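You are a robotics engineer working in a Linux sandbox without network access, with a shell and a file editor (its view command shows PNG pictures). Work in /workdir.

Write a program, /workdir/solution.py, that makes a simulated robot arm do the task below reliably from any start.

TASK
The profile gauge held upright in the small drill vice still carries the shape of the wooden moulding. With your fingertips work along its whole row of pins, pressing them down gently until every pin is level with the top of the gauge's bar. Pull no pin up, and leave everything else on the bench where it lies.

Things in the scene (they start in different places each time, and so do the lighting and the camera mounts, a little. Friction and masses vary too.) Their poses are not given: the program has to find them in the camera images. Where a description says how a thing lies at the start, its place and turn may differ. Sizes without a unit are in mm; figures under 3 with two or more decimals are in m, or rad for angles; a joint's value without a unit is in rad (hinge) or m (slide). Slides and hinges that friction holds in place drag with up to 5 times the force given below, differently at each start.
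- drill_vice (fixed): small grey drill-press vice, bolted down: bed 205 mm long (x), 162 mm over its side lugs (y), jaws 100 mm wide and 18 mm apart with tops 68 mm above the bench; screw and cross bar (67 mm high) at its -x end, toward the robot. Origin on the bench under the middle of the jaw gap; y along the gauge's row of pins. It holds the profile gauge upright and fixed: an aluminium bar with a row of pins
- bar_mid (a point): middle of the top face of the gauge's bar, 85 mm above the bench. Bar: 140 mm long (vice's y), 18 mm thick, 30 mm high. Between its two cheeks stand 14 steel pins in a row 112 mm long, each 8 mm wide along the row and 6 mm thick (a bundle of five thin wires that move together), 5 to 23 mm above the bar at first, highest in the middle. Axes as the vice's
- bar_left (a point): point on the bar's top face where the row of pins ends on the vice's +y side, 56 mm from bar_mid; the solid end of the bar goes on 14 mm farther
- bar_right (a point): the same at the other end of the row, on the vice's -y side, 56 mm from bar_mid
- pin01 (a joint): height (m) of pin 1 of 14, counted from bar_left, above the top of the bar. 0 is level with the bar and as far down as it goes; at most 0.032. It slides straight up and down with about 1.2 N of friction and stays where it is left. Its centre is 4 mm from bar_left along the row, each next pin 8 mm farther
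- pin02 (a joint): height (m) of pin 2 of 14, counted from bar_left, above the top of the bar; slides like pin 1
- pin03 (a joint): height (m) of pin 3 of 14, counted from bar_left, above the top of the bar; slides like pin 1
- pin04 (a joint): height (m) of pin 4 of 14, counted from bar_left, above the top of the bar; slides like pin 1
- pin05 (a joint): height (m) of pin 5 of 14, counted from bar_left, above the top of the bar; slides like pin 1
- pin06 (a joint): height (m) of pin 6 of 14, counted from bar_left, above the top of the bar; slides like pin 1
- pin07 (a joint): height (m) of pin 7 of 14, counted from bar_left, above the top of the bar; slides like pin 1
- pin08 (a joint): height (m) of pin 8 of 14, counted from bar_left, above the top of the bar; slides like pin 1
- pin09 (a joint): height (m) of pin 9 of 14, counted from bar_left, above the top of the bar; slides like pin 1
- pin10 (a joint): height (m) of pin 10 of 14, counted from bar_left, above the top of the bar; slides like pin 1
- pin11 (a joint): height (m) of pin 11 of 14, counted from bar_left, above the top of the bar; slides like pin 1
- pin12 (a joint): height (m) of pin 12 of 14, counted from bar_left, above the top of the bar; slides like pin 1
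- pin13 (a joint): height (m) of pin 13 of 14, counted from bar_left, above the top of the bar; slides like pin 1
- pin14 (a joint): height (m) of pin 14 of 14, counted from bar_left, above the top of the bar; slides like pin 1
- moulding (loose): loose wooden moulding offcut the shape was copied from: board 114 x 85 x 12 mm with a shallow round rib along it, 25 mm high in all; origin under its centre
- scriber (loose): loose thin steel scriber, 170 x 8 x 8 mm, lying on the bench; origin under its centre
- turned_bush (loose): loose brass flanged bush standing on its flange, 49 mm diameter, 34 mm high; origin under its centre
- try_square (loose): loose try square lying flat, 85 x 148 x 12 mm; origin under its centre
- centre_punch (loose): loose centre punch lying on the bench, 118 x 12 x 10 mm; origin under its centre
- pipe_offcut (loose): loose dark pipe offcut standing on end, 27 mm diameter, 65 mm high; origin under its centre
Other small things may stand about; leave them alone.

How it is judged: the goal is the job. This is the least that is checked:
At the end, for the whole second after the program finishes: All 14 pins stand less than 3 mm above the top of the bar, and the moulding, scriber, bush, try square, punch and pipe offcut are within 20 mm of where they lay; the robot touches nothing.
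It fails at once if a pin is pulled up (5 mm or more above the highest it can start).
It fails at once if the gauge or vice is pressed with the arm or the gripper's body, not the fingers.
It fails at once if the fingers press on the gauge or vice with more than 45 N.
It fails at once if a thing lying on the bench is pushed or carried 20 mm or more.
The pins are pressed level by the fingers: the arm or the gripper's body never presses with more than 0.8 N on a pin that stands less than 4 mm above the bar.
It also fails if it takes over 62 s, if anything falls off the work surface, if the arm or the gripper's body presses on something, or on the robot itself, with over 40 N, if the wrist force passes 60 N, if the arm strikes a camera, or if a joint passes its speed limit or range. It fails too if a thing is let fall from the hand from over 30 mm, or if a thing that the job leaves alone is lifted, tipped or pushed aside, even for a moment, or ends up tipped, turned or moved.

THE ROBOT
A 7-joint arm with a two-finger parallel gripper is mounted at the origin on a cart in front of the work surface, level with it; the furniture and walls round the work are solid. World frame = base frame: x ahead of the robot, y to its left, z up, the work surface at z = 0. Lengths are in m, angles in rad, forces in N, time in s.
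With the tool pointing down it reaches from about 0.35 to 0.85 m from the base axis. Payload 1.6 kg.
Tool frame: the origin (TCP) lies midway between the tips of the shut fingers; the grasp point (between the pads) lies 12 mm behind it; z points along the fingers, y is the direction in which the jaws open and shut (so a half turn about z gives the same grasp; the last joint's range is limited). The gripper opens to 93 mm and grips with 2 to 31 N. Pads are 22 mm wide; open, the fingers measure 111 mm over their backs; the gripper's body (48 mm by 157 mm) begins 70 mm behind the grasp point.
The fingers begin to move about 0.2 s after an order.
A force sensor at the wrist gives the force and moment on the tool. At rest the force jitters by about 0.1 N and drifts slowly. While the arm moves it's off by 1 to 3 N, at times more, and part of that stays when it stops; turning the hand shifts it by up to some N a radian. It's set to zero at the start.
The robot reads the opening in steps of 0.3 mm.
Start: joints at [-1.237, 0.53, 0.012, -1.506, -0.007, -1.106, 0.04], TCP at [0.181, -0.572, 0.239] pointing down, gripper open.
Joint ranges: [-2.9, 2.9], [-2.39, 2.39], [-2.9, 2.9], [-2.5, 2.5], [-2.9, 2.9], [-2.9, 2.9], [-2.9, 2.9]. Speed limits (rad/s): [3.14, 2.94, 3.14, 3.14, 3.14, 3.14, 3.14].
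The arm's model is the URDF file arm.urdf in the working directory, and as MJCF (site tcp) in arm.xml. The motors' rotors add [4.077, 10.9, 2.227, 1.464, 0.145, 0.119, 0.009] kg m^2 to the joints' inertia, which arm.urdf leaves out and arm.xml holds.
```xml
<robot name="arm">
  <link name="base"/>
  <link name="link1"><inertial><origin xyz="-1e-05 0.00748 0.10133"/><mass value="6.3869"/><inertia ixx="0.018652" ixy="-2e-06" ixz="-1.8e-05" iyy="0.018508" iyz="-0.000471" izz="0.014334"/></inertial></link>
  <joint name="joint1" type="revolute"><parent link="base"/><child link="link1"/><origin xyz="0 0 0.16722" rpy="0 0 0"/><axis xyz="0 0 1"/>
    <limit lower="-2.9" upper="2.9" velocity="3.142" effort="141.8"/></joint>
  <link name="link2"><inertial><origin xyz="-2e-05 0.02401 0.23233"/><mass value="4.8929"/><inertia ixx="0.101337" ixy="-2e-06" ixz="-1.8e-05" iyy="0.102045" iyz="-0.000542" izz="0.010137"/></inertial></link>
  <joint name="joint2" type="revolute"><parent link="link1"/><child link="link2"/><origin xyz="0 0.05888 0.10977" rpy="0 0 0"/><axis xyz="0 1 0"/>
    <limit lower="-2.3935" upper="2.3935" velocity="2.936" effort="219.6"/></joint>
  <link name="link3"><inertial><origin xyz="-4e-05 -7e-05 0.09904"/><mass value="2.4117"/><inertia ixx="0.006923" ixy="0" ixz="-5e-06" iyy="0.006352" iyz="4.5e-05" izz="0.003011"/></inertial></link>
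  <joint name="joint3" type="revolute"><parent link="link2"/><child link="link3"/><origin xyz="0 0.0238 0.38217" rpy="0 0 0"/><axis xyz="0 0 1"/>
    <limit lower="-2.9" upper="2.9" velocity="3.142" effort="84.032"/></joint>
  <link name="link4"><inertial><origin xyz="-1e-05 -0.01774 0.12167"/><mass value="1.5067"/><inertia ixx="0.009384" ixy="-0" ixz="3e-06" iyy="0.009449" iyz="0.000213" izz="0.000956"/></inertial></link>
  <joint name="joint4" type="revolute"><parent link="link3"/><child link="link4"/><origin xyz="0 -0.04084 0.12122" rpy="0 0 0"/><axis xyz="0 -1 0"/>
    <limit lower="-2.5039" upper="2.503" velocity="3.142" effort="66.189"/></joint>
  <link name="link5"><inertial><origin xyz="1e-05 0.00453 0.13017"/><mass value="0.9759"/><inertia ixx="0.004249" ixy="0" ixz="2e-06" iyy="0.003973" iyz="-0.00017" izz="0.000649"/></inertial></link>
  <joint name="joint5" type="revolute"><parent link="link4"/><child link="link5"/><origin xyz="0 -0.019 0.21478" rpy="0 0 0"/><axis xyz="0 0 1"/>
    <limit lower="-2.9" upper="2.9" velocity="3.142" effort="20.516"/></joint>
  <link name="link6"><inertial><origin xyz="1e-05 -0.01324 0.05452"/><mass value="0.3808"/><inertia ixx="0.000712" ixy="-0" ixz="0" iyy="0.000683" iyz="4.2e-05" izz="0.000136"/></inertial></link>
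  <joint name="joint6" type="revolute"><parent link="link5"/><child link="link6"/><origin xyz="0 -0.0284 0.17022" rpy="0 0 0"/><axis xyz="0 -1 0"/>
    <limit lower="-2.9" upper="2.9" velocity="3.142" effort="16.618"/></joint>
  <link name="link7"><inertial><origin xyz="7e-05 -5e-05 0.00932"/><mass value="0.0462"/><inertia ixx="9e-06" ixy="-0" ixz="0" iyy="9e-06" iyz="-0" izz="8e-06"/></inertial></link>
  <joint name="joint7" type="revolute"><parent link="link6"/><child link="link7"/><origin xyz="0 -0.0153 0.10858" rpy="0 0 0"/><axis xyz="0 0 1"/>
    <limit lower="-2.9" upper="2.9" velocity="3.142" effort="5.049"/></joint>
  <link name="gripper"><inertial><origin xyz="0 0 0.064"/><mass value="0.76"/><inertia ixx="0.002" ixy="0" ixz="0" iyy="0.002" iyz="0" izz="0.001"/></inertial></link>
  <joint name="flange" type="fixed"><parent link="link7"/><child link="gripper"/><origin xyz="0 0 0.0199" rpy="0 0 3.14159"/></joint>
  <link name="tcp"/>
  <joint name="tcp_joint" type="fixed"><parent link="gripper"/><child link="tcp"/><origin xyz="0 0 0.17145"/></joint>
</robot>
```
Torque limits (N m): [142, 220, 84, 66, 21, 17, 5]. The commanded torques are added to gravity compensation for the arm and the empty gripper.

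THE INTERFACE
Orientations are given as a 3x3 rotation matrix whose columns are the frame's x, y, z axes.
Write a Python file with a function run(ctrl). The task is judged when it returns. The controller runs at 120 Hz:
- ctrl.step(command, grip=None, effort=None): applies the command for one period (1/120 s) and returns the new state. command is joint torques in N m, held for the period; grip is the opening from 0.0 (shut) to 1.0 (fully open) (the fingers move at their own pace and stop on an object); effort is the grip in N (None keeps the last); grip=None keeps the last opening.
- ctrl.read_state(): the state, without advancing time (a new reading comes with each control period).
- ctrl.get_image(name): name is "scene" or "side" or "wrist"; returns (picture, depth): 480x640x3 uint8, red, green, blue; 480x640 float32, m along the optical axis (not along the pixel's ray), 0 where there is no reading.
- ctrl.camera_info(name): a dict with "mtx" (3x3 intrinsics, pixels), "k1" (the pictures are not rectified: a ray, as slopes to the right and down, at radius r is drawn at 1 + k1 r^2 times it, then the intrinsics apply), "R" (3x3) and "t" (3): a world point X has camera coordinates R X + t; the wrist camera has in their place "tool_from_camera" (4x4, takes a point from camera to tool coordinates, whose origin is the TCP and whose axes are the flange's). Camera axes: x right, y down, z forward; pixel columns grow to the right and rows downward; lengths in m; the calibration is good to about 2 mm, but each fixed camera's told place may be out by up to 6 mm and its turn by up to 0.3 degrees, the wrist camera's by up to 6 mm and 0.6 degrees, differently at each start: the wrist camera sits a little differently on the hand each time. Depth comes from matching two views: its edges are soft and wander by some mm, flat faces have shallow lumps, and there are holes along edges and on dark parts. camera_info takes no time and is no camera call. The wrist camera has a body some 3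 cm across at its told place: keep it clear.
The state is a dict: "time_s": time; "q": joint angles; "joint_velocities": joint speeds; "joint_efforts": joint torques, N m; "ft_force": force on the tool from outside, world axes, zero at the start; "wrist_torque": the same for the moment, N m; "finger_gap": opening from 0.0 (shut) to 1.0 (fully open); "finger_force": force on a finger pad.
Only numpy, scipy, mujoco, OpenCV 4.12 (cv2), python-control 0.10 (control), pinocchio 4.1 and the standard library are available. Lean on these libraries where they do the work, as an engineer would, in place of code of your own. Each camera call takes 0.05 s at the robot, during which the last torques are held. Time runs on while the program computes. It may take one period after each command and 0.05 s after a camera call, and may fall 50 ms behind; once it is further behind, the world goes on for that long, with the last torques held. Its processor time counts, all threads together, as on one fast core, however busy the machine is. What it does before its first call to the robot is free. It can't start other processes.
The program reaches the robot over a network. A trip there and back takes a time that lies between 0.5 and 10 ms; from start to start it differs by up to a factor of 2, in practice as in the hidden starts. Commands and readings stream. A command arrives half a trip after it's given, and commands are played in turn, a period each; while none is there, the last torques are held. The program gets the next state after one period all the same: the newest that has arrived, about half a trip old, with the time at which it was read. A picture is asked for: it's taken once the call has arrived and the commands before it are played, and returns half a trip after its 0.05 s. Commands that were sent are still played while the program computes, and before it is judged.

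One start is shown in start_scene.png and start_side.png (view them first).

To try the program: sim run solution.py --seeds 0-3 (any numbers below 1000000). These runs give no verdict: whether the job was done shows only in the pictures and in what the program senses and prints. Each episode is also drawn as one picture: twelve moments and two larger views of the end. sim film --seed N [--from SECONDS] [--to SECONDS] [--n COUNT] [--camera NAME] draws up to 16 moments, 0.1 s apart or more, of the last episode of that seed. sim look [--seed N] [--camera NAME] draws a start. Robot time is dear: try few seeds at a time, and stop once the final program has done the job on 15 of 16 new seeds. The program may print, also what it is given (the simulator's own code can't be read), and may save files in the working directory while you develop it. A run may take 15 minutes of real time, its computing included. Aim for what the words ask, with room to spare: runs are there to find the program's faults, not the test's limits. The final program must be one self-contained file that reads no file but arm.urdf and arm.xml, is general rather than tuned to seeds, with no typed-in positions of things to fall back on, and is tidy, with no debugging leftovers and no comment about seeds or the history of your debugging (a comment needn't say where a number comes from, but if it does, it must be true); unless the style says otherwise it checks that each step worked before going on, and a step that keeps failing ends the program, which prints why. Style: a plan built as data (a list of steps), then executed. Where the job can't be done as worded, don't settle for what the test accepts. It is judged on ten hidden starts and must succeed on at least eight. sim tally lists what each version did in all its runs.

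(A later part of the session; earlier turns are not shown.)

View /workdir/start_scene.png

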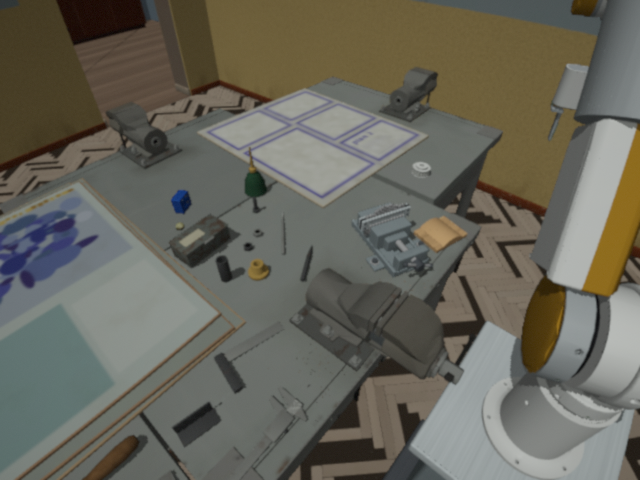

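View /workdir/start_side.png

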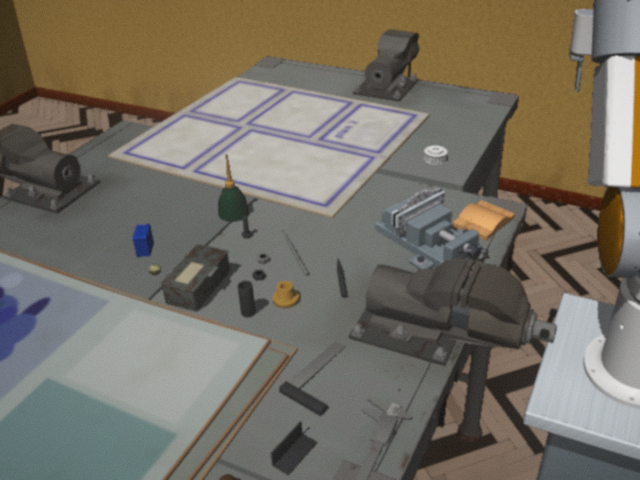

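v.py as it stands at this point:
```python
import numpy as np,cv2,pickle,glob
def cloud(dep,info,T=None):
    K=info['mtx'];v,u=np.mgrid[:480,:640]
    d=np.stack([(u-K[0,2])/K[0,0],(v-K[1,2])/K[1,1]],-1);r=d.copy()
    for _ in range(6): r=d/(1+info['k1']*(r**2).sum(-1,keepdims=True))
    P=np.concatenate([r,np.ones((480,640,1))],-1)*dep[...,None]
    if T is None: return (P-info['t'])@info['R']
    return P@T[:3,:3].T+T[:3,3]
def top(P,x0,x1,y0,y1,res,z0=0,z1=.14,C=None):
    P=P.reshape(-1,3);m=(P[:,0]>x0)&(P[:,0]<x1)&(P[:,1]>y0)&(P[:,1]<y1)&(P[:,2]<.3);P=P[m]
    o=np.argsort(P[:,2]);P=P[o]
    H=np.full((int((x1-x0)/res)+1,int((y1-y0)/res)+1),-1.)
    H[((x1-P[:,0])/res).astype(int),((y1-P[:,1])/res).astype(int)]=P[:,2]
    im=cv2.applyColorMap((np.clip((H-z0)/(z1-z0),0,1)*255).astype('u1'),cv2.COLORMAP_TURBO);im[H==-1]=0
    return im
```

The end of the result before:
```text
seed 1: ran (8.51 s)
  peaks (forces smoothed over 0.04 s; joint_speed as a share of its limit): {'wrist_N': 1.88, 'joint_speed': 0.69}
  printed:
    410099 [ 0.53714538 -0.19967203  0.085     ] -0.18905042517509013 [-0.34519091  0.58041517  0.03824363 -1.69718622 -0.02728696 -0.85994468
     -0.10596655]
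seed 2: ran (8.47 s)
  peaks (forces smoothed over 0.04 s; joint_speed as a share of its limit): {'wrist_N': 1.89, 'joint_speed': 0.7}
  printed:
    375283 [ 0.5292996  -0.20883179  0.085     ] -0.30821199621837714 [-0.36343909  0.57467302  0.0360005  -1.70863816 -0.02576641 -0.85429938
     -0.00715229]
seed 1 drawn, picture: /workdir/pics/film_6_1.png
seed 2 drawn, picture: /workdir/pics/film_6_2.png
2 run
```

```bash
cd /workdir; python3 -c "
from v import *
rows=[]
np.set_printoptions(precision=2,suppress=True,linewidth=160)
for f in sorted(glob.glob('d/ex1*')):
    o=pickle.load(open(f,'rb'))
    rows.append(np.hstack([s[0][0][...,::-1] for s in o['shots']]))
    rows.append(np.hstack([cv2.applyColorMap(np.clip((s[0][1]-.1)/.25*255,0,255).astype('u1'),cv2.COLORMAP_TURBO) for s in o['shots']]))
    L=o['log']
    for l in L[::30]: print('%.2f'%l[0],(l[4:7]-l[1:4])*1e3,l[7:10],l[10:17]*1e3,l[17:24])
cv2.imwrite('m.png',np.vstack(rows))
"
```

View /workdir/m.png

View /workdir/pics/film_6_1.png

```text
0.06 [ 0.   -0.01  0.03] [-0.33  0.34 -1.28] [ 0.01  0.    0.   -0.    0.    0.    0.  ] [ 0.  0.  0. -0.  0.  0.  0.]
0.31 [ 0.1  -1.98  3.11] [-0.42 -0.25 -0.38] [ 0.77  2.32  0.14 -5.14  0.09  1.48 -0.91] [ 0.46  8.    0.32 -5.21  0.11 -0.09 -0.  ]
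0.56 [-0.06 -1.19  2.41] [0.05 0.1  0.26] [ 0.36  2.19  0.56 -3.21 -0.03  1.65 -3.25] [ 2.19  8.    1.22 -6.    0.23  0.12 -0.04]
0.81 [ 0.5  -1.15  2.11] [ 0.05 -0.28  1.55] [ 0.3   2.02  0.11 -3.02 -0.47  0.98 -1.05] [ 3.12  8.    1.98 -6.    0.29  0.2  -0.07]
1.06 [ 0.96 -0.78  1.82] [-0.55 -0.49  0.41] [ 0.12  1.94 -0.1  -2.66 -1.17  0.69  0.2 ] [ 3.6   8.    2.06 -6.    0.21  0.23 -0.07]
1.31 [ 1.   -0.54  1.66] [ 0.23 -0.59 -0.46] [-0.05  1.9  -0.1  -2.32 -0.59  0.51  2.03] [ 3.36  8.    1.93 -6.    0.14  0.23 -0.06]
1.56 [ 0.76 -0.17  1.32] [ 0.23  1.76 -0.62] [-0.17  2.43 -0.11 -0.31 -0.28 -1.35  5.27] [ 2.74  8.    1.8  -6.    0.1   0.19 -0.01]
1.81 [ 0.69 -0.14  1.4 ] [ 0.73  1.11 -0.66] [-0.1   2.36 -0.05 -0.5  -0.16 -1.07  2.37] [ 2.04  8.    1.72 -6.    0.1  -0.09  0.04]
2.06 [ 0.49 -0.15  1.51] [ 0.36  0.43 -0.27] [ 0.05  2.48 -0.01 -0.65 -0.19 -0.22 -0.4 ] [ 1.61  8.    1.74 -6.    0.09 -0.18  0.04]
2.31 [ 0.43 -0.16  1.5 ] [-0.17  0.21  0.16] [ 0.17  2.44 -0.08 -0.66 -0.2   0.02 -0.58] [ 1.71  8.    1.8  -6.    0.1  -0.2   0.04]
2.56 [ 0.43 -0.14  1.48] [-0.01  0.4   0.02] [ 0.16  2.41 -0.11 -0.67 -0.18  0.07 -0.58] [ 1.87  8.    1.81 -6.    0.11 -0.21  0.03]
2.86 [ 0.59 -0.06  2.44] [0.   0.73 1.21] [ 0.05  2.78 -0.21 -2.99 -0.31  3.92 -0.38] [ 1.89  8.    1.76 -6.    0.12 -0.1   0.02]
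3.11 [1.06 0.21 1.65] [-0.04  0.97 -0.97] [-0.2   2.54 -0.78 -1.55 -0.34  0.97  2.52] [ 1.15  8.    0.88 -6.    0.1   0.18  0.04]
3.36 [ 0.81 -0.01  1.47] [0.1  0.46 0.24] [-0.27  2.48 -0.19 -0.86 -0.23  0.25  0.76] [ 0.03  8.    0.27 -6.    0.06  0.17  0.06]
3.61 [ 0.77 -0.08  1.48] [0.01 0.49 0.29] [-0.27  2.47 -0.02 -0.85 -0.22  0.25  0.25] [-1.05  8.    0.2  -6.    0.05  0.16  0.06]
3.86 [ 0.72 -0.2   1.48] [0.19 0.42 0.29] [-0.04  2.47 -0.01 -0.86 -0.2   0.25  0.12] [-1.78  8.    0.23 -6.    0.04  0.15  0.06]
4.11 [ 0.7  -0.27  1.48] [0.15 0.79 0.27] [ 0.12  2.47 -0.01 -0.86 -0.2   0.25  0.13] [-1.86  8.    0.33 -6.    0.05  0.14  0.06]
4.41 [ 0.13 -0.33  1.36] [-2.53  1.29  0.01] [ 0.31  3.33  0.25  1.2  -0.34 -1.87  0.25] [-1.71  8.    0.59 -5.95  0.06  0.11  0.07]
4.66 [ 0.77 -0.72  1.71] [0.12 0.54 0.32] [ 0.67  2.54  0.29 -1.08 -0.42 -0.23 -0.13] [ 0.81  8.    1.62 -5.98  0.06 -0.12  0.06]
4.91 [ 0.83 -0.35  1.7 ] [ 0.06  0.68 -0.11] [ 0.22  2.56  0.01 -1.06 -0.36  0.07 -0.13] [ 1.71  8.    2.02 -6.    0.06 -0.19  0.06]
5.22 [ 0.76 -0.3   1.7 ] [-0.25  0.59 -0.24] [ 0.12  2.62 -0.11 -0.97  0.08  0.16 -0.13] [ 1.9   8.    2.12 -6.    0.08 -0.21  0.06]
5.47 [-0.54  0.21  2.08] [-0.3   0.54  0.  ] [ 0.15  4.25 -0.11  1.58 -0.26  0.92  0.23] [ 1.98  8.    2.23 -4.81  0.08 -0.52  0.06]
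5.72 [-0.38  0.13  2.8 ] [ 0.71  0.37 -0.3 ] [ 0.03  2.84 -0.03 -2.   -0.21  6.64 -0.12] [ 2.08  8.    2.35 -6.    0.1   0.25  0.06]
5.97 [ 0.56 -0.11  2.41] [-0.09  0.52 -0.15] [ 0.02  3.63 -0.1  -0.96 -0.23  1.4  -0.14] [ 1.85  8.    2.54 -6.    0.12  0.75  0.06]
6.27 [ 0.92 -0.17  2.24] [ 0.21  0.54 -0.04] [ 0.01  3.64 -0.19 -0.95 -0.23  0.03 -0.14] [ 1.53  8.    2.53 -6.    0.14  0.9   0.06]
6.52 [ 1.48 -0.24  2.43] [ 0.54  0.03 -0.09] [-0.66  2.3  -1.08 -3.64  1.99  3.23 -1.38] [ 0.3   8.    1.92 -6.    0.22  1.15  0.06]
6.77 [ 2.66 -0.68  2.13] [ 0.06  1.22 -0.29] [-0.15  3.63 -0.48 -0.4   0.63 -6.34 -6.94] [-1.47  8.    0.83 -6.    0.52  0.78  0.01]
7.02 [ 1.35 -0.4   1.87] [0.18 0.58 0.26] [ 0.09  2.98 -0.19 -0.6  -0.06 -2.35 -2.08] [-1.91  8.    0.45 -6.    0.59  0.08 -0.04]
0.06 [ 0.   -0.01  0.03] [-0.06  0.59 -1.17] [ 0.  0. -0. -0.  0. -0. -0.] [ 0.  0. -0. -0.  0. -0. -0.]
0.31 [ 0.11 -2.04  3.15] [-0.16  0.1   0.23] [ 0.75  2.36  0.15 -5.19  0.1   1.4  -1.23] [ 0.44  8.    0.32 -5.21  0.11 -0.09 -0.  ]
0.56 [-0.13 -1.19  2.39] [0.22 0.32 0.76] [ 0.4   2.19  0.65 -3.18 -0.07  1.65 -3.16] [ 2.19  8.    1.28 -6.    0.23  0.12 -0.05]
0.81 [ 0.6  -1.16  2.18] [ 0.16 -0.23  0.43] [ 0.28  2.1   0.07 -3.11 -0.63  0.93 -1.26] [ 3.17  8.    2.04 -6.    0.28  0.2  -0.07]
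1.06 [ 0.89 -0.83  1.81] [-0.62 -0.1   0.63] [ 0.17  1.91 -0.1  -2.65 -0.93  0.67  0.01] [ 3.62  8.    2.12 -6.    0.19  0.22 -0.08]
1.31 [ 0.99 -0.55  1.68] [0.36 1.66 1.34] [-0.05  1.89 -0.1  -2.32 -0.51  0.53  0.37] [ 3.49  8.    1.99 -6.    0.13  0.23 -0.08]
1.56 [ 0.81 -0.21  1.33] [0.69 2.14 0.13] [-0.14  2.42 -0.14 -0.32 -0.22 -1.51  0.15] [ 2.82  8.    1.79 -6.    0.1   0.18 -0.07]
1.81 [ 0.68 -0.2   1.48] [0.85 3.02 0.59] [-0.05  2.48  0.   -0.55 -0.16 -1.07  0.16] [ 2.17  8.    1.76 -6.    0.09 -0.1  -0.07]
2.06 [ 0.53 -0.09  1.53] [ 0.76  2.35 -0.03] [-0.01  2.5  -0.1  -0.66 -0.18 -0.24  0.33] [ 1.67  8.    1.74 -6.    0.09 -0.19 -0.07]
2.31 [ 0.43 -0.14  1.55] [ 0.81  2.08 -0.03] [ 0.14  2.53 -0.09 -0.64 -0.16  0.04  0.28] [ 1.64  8.    1.81 -6.    0.11 -0.21 -0.06]
2.56 [ 0.44 -0.13  1.54] [ 0.72  2.15 -0.18] [ 0.14  2.49 -0.12 -0.68 -0.15  0.09  0.28] [ 1.73  8.    1.78 -6.    0.12 -0.21 -0.06]
2.86 [0.46 0.01 2.23] [1.18 2.22 0.9 ] [-0.    2.66 -0.16 -2.33 -0.26  3.09  0.25] [ 1.76  8.    1.73 -6.    0.13 -0.16 -0.06]
3.11 [1.17 0.33 1.84] [ 1.03  1.6  -1.  ] [-0.56  2.63 -0.75 -1.95 -0.34  1.44  0.38] [-0.53  8.    0.85 -6.    0.11  0.17 -0.05]
3.36 [ 0.81 -0.06  1.51] [ 0.68  2.2  -0.08] [-0.09  2.52 -0.2  -0.87 -0.37  0.25  1.06] [-1.57  8.    0.26 -6.    0.06  0.17 -0.04]
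3.61 [ 0.75 -0.22  1.53] [0.79 2.22 0.13] [ 0.06  2.53 -0.06 -0.88 -0.23  0.24  1.06] [-1.85  8.    0.21 -6.    0.04  0.16 -0.03]
3.86 [ 0.72 -0.27  1.53] [0.99 2.37 0.05] [ 0.14  2.52 -0.05 -0.88 -0.22  0.24  1.06] [-1.88  8.    0.25 -6.    0.05  0.15 -0.02]
4.11 [ 0.72 -0.29  1.53] [1.15 2.26 0.08] [ 0.19  2.53 -0.05 -0.88 -0.21  0.24  1.06] [-1.63  8.    0.33 -6.    0.06  0.13 -0.01]
4.41 [ 0.42 -0.31  1.49] [-1.02  2.63  0.74] [ 0.3   2.85 -0.01 -0.19 -0.26 -0.22  1.2 ] [-1.36  8.    0.41 -6.    0.06  0.12  0.01]
4.66 [ 0.88 -0.75  1.7 ] [ 1.83  1.83 -0.08] [ 0.5   2.35  0.47 -1.33 -0.4  -0.37  2.33] [ 0.96  8.    1.43 -5.8   0.06 -0.12  0.04]
4.91 [ 0.81 -0.35  1.75] [0.71 2.16 0.08] [ 0.22  2.66  0.06 -1.01 -0.38  0.07  0.57] [ 1.74  8.    1.96 -6.    0.06 -0.18  0.06]
5.21 [ 0.81 -0.26  1.75] [0.85 1.95 0.16] [ 0.12  2.67 -0.04 -1.01 -0.29  0.23  0.27] [ 1.86  8.    2.1  -6.    0.06 -0.21  0.06]
5.46 [-0.26  0.09  1.9 ] [ 0.6   2.14 -0.22] [ 0.21  4.4  -0.18  2.11 -0.13 -1.26  1.05] [ 2.13  8.    2.23 -5.03  0.05 -0.52  0.07]
5.71 [-0.61  0.14  2.96] [ 1.96  1.71 -1.66] [-0.01  2.76 -0.09 -2.11  0.05  7.47 -0.57] [ 1.92  8.    2.32 -5.94  0.11  0.11  0.07]
5.96 [ 0.45 -0.12  2.51] [ 1.23  2.02 -1.01] [ 0.01  3.7  -0.08 -0.91 -0.01  1.78 -0.59] [ 1.63  8.    2.54 -6.    0.17  0.7   0.06]
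6.27 [ 0.89 -0.2   2.3 ] [ 1.06  2.06 -0.98] [ 0.01  3.7  -0.15 -0.92 -0.02  0.07 -0.58] [ 1.28  8.    2.61 -6.    0.24  0.89  0.06]
6.52 [ 1.14 -0.2   2.51] [ 1.72  1.66 -0.88] [-0.69  2.23 -0.94 -3.57  2.38  3.96 -3.23] [ 0.05  8.    2.21 -6.    0.4   1.08  0.04]
6.77 [ 2.39 -0.47  2.24] [0.11 1.94 0.37] [ 0.05  3.7  -0.56 -0.81  0.02 -4.66 -4.88] [-1.54  8.    0.99 -6.    0.62  0.89 -0.03]
7.02 [ 1.52 -0.32  1.88] [1.15 2.13 0.16] [ 0.15  3.02 -0.31 -0.6  -0.37 -2.82 -0.62] [-1.63  8.    0.53 -6.    0.62  0.14 -0.06]
```

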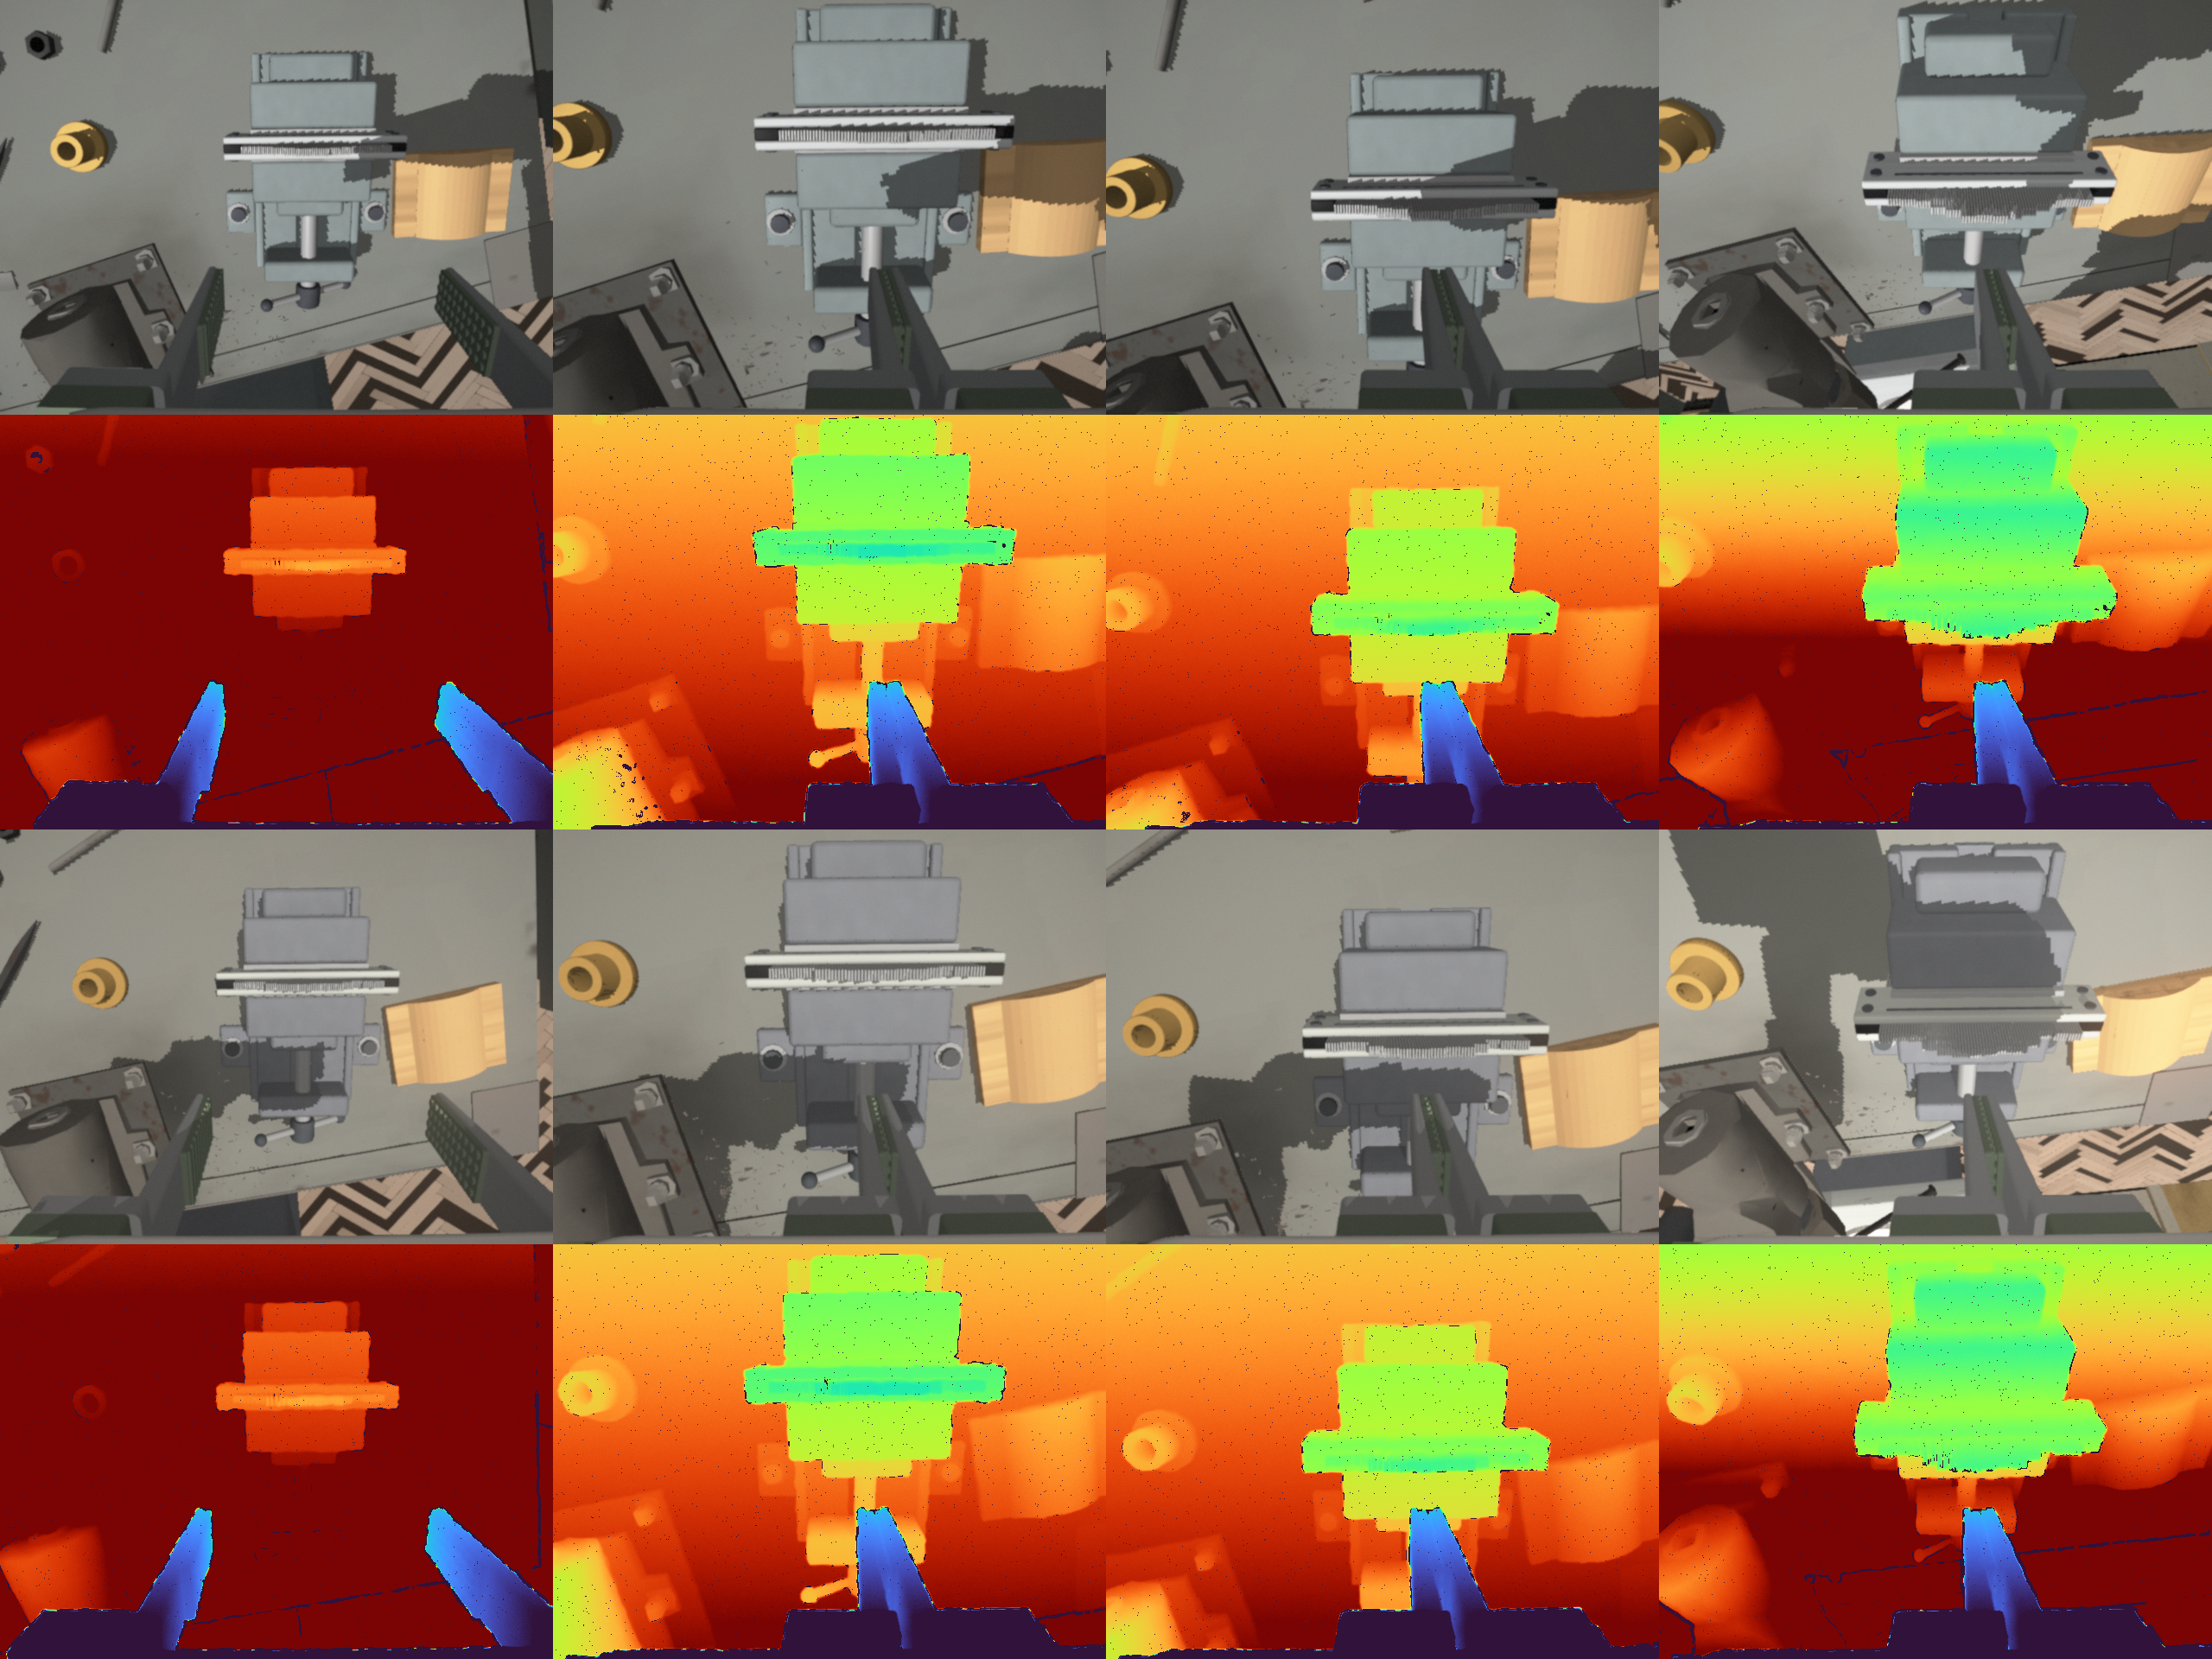

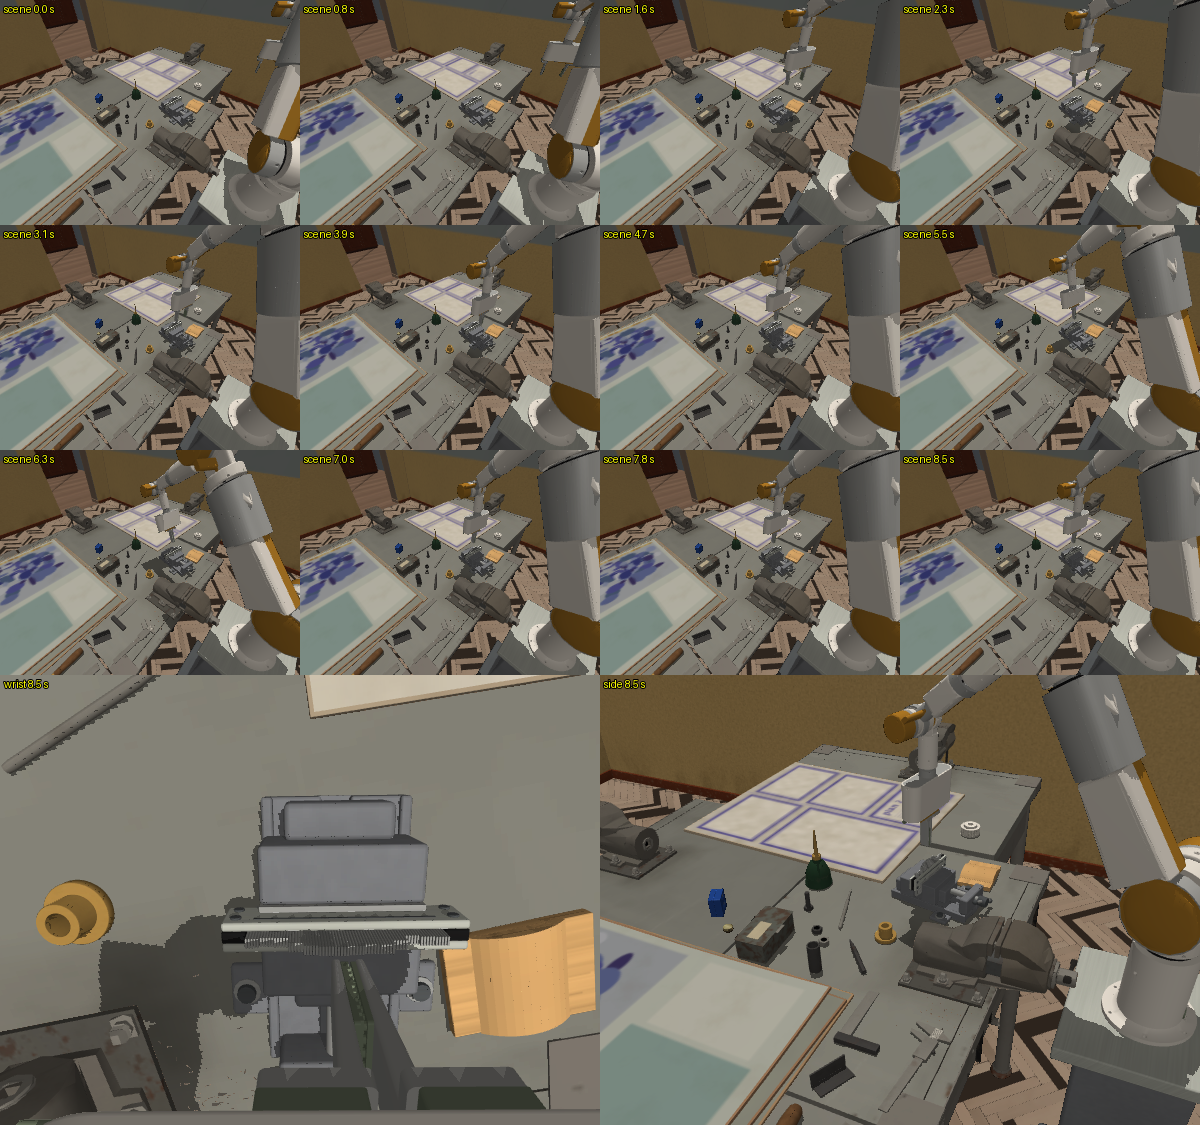

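```bash
cd /workdir; cat > a1.py <<'E'
from v import *
np.set_printoptions(precision=1,suppress=True,linewidth=160)
def scat(a,b,c,ar,br,s,cr):
    im=np.zeros((int((br[1]-br[0])*s),int((ar[1]-ar[0])*s),3),'u1')
    m=(a>ar[0])&(a<ar[1])&(b>br[0])&(b<br[1]);a,b,c=a[m],b[m],c[m]
    col=cv2.applyColorMap((np.clip((c-cr[0])/(cr[1]-cr[0]),0,1)*255).astype('u1')[:,None],cv2.COLORMAP_TURBO)[:,0]
    for g in range(-200,200,10):
        cv2.line(im,(int((g-ar[0])*s),0),(int((g-ar[0])*s),9999),(120,)*3 if g==0 else (50,)*3);cv2.line(im,(0,int((br[1]-g)*s)),(9999,int((br[1]-g)*s)),(120,)*3 if g==0 else (50,)*3)
    for x,y,k in zip(a,b,col): cv2.circle(im,(int((x-ar[0])*s),int((br[1]-y)*s)),1,tuple(map(int,k)),-1)
    return im
if __name__=='__main__':
  rows=[];r2=[]
  for f in sorted(glob.glob('d/ex1*')):
    o=pickle.load(open(f,'rb'));T=o['info']['tool_from_camera'];r=[]
    for i in (1,0):
        (im,dep),(p,R),st=o['shots'][i];P=cloud(dep,o['info'],T)[dep>0]*1e3;P=P[P[:,2]<15]
        print(st['finger_gap'])
        y=0 if i else 50
        if not i: P=P[P[:,1]>0]
        r+= [scat(P[:,1],-P[:,2],P[:,0],(y-25,y+25),(-10,60),8,(-15,15)),scat(P[:,0],-P[:,2],P[:,1]-y,(-25,25),(-10,60),8,(-15,15))]
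    rows.append(np.hstack(r))
    for i in (1,2):
        (im,dep),(p,R),st=o['shots'][i];P=cloud(dep,o['info'],T)[dep>0]@R.T+p-o['c']
        c,s=np.cos(o['yaw']),np.sin(o['yaw']);P=P@np.array([[c,-s,0],[s,c,0],[0,0,1]])*1e3
        print('bench',np.median(P[(P[:,2]<-70)&(P[:,2]>-100),2]))
        P=P[(abs(P[:,0])<25)&(P[:,2]>-25)&(P[:,2]<35)];P=P[np.argsort(P[:,2])]
        r2.append(np.hstack([scat(P[:,1],P[:,0],P[:,2],(-85,85),(-25,35),5,(-15,25)),scat(P[:,1],P[:,2],P[:,0],(-85,85),(-25,35),5,(-15,15)),scat(P[:,0],P[:,2],P[:,1],(-25,25),(-25,35),5,(-70,70))]))
  cv2.imwrite('m.png',np.vstack(rows));cv2.imwrite('m2.png',np.vstack(r2))
  cv2.imwrite('m3.png',np.hstack([cv2.resize(cv2.convertScaleAbs(o['shots'][i][0][0][290:450,x:x+130,::-1],alpha=2),None,fx=5,fy=5,interpolation=cv2.INTER_CUBIC) for i,x in((1,340),(0,490),(0,170))]))
E
python3 a1.py
```

View /workdir/m.png

View /workdir/m2.png

View /workdir/m3.png

```text
0.0063934777944647065
1.0005792748337266
bench -85.67247130947382
bench -85.74558027623662
0.0063934777944647065
1.0005792748337266
bench -84.02043230737914
bench -84.13018466196306
```

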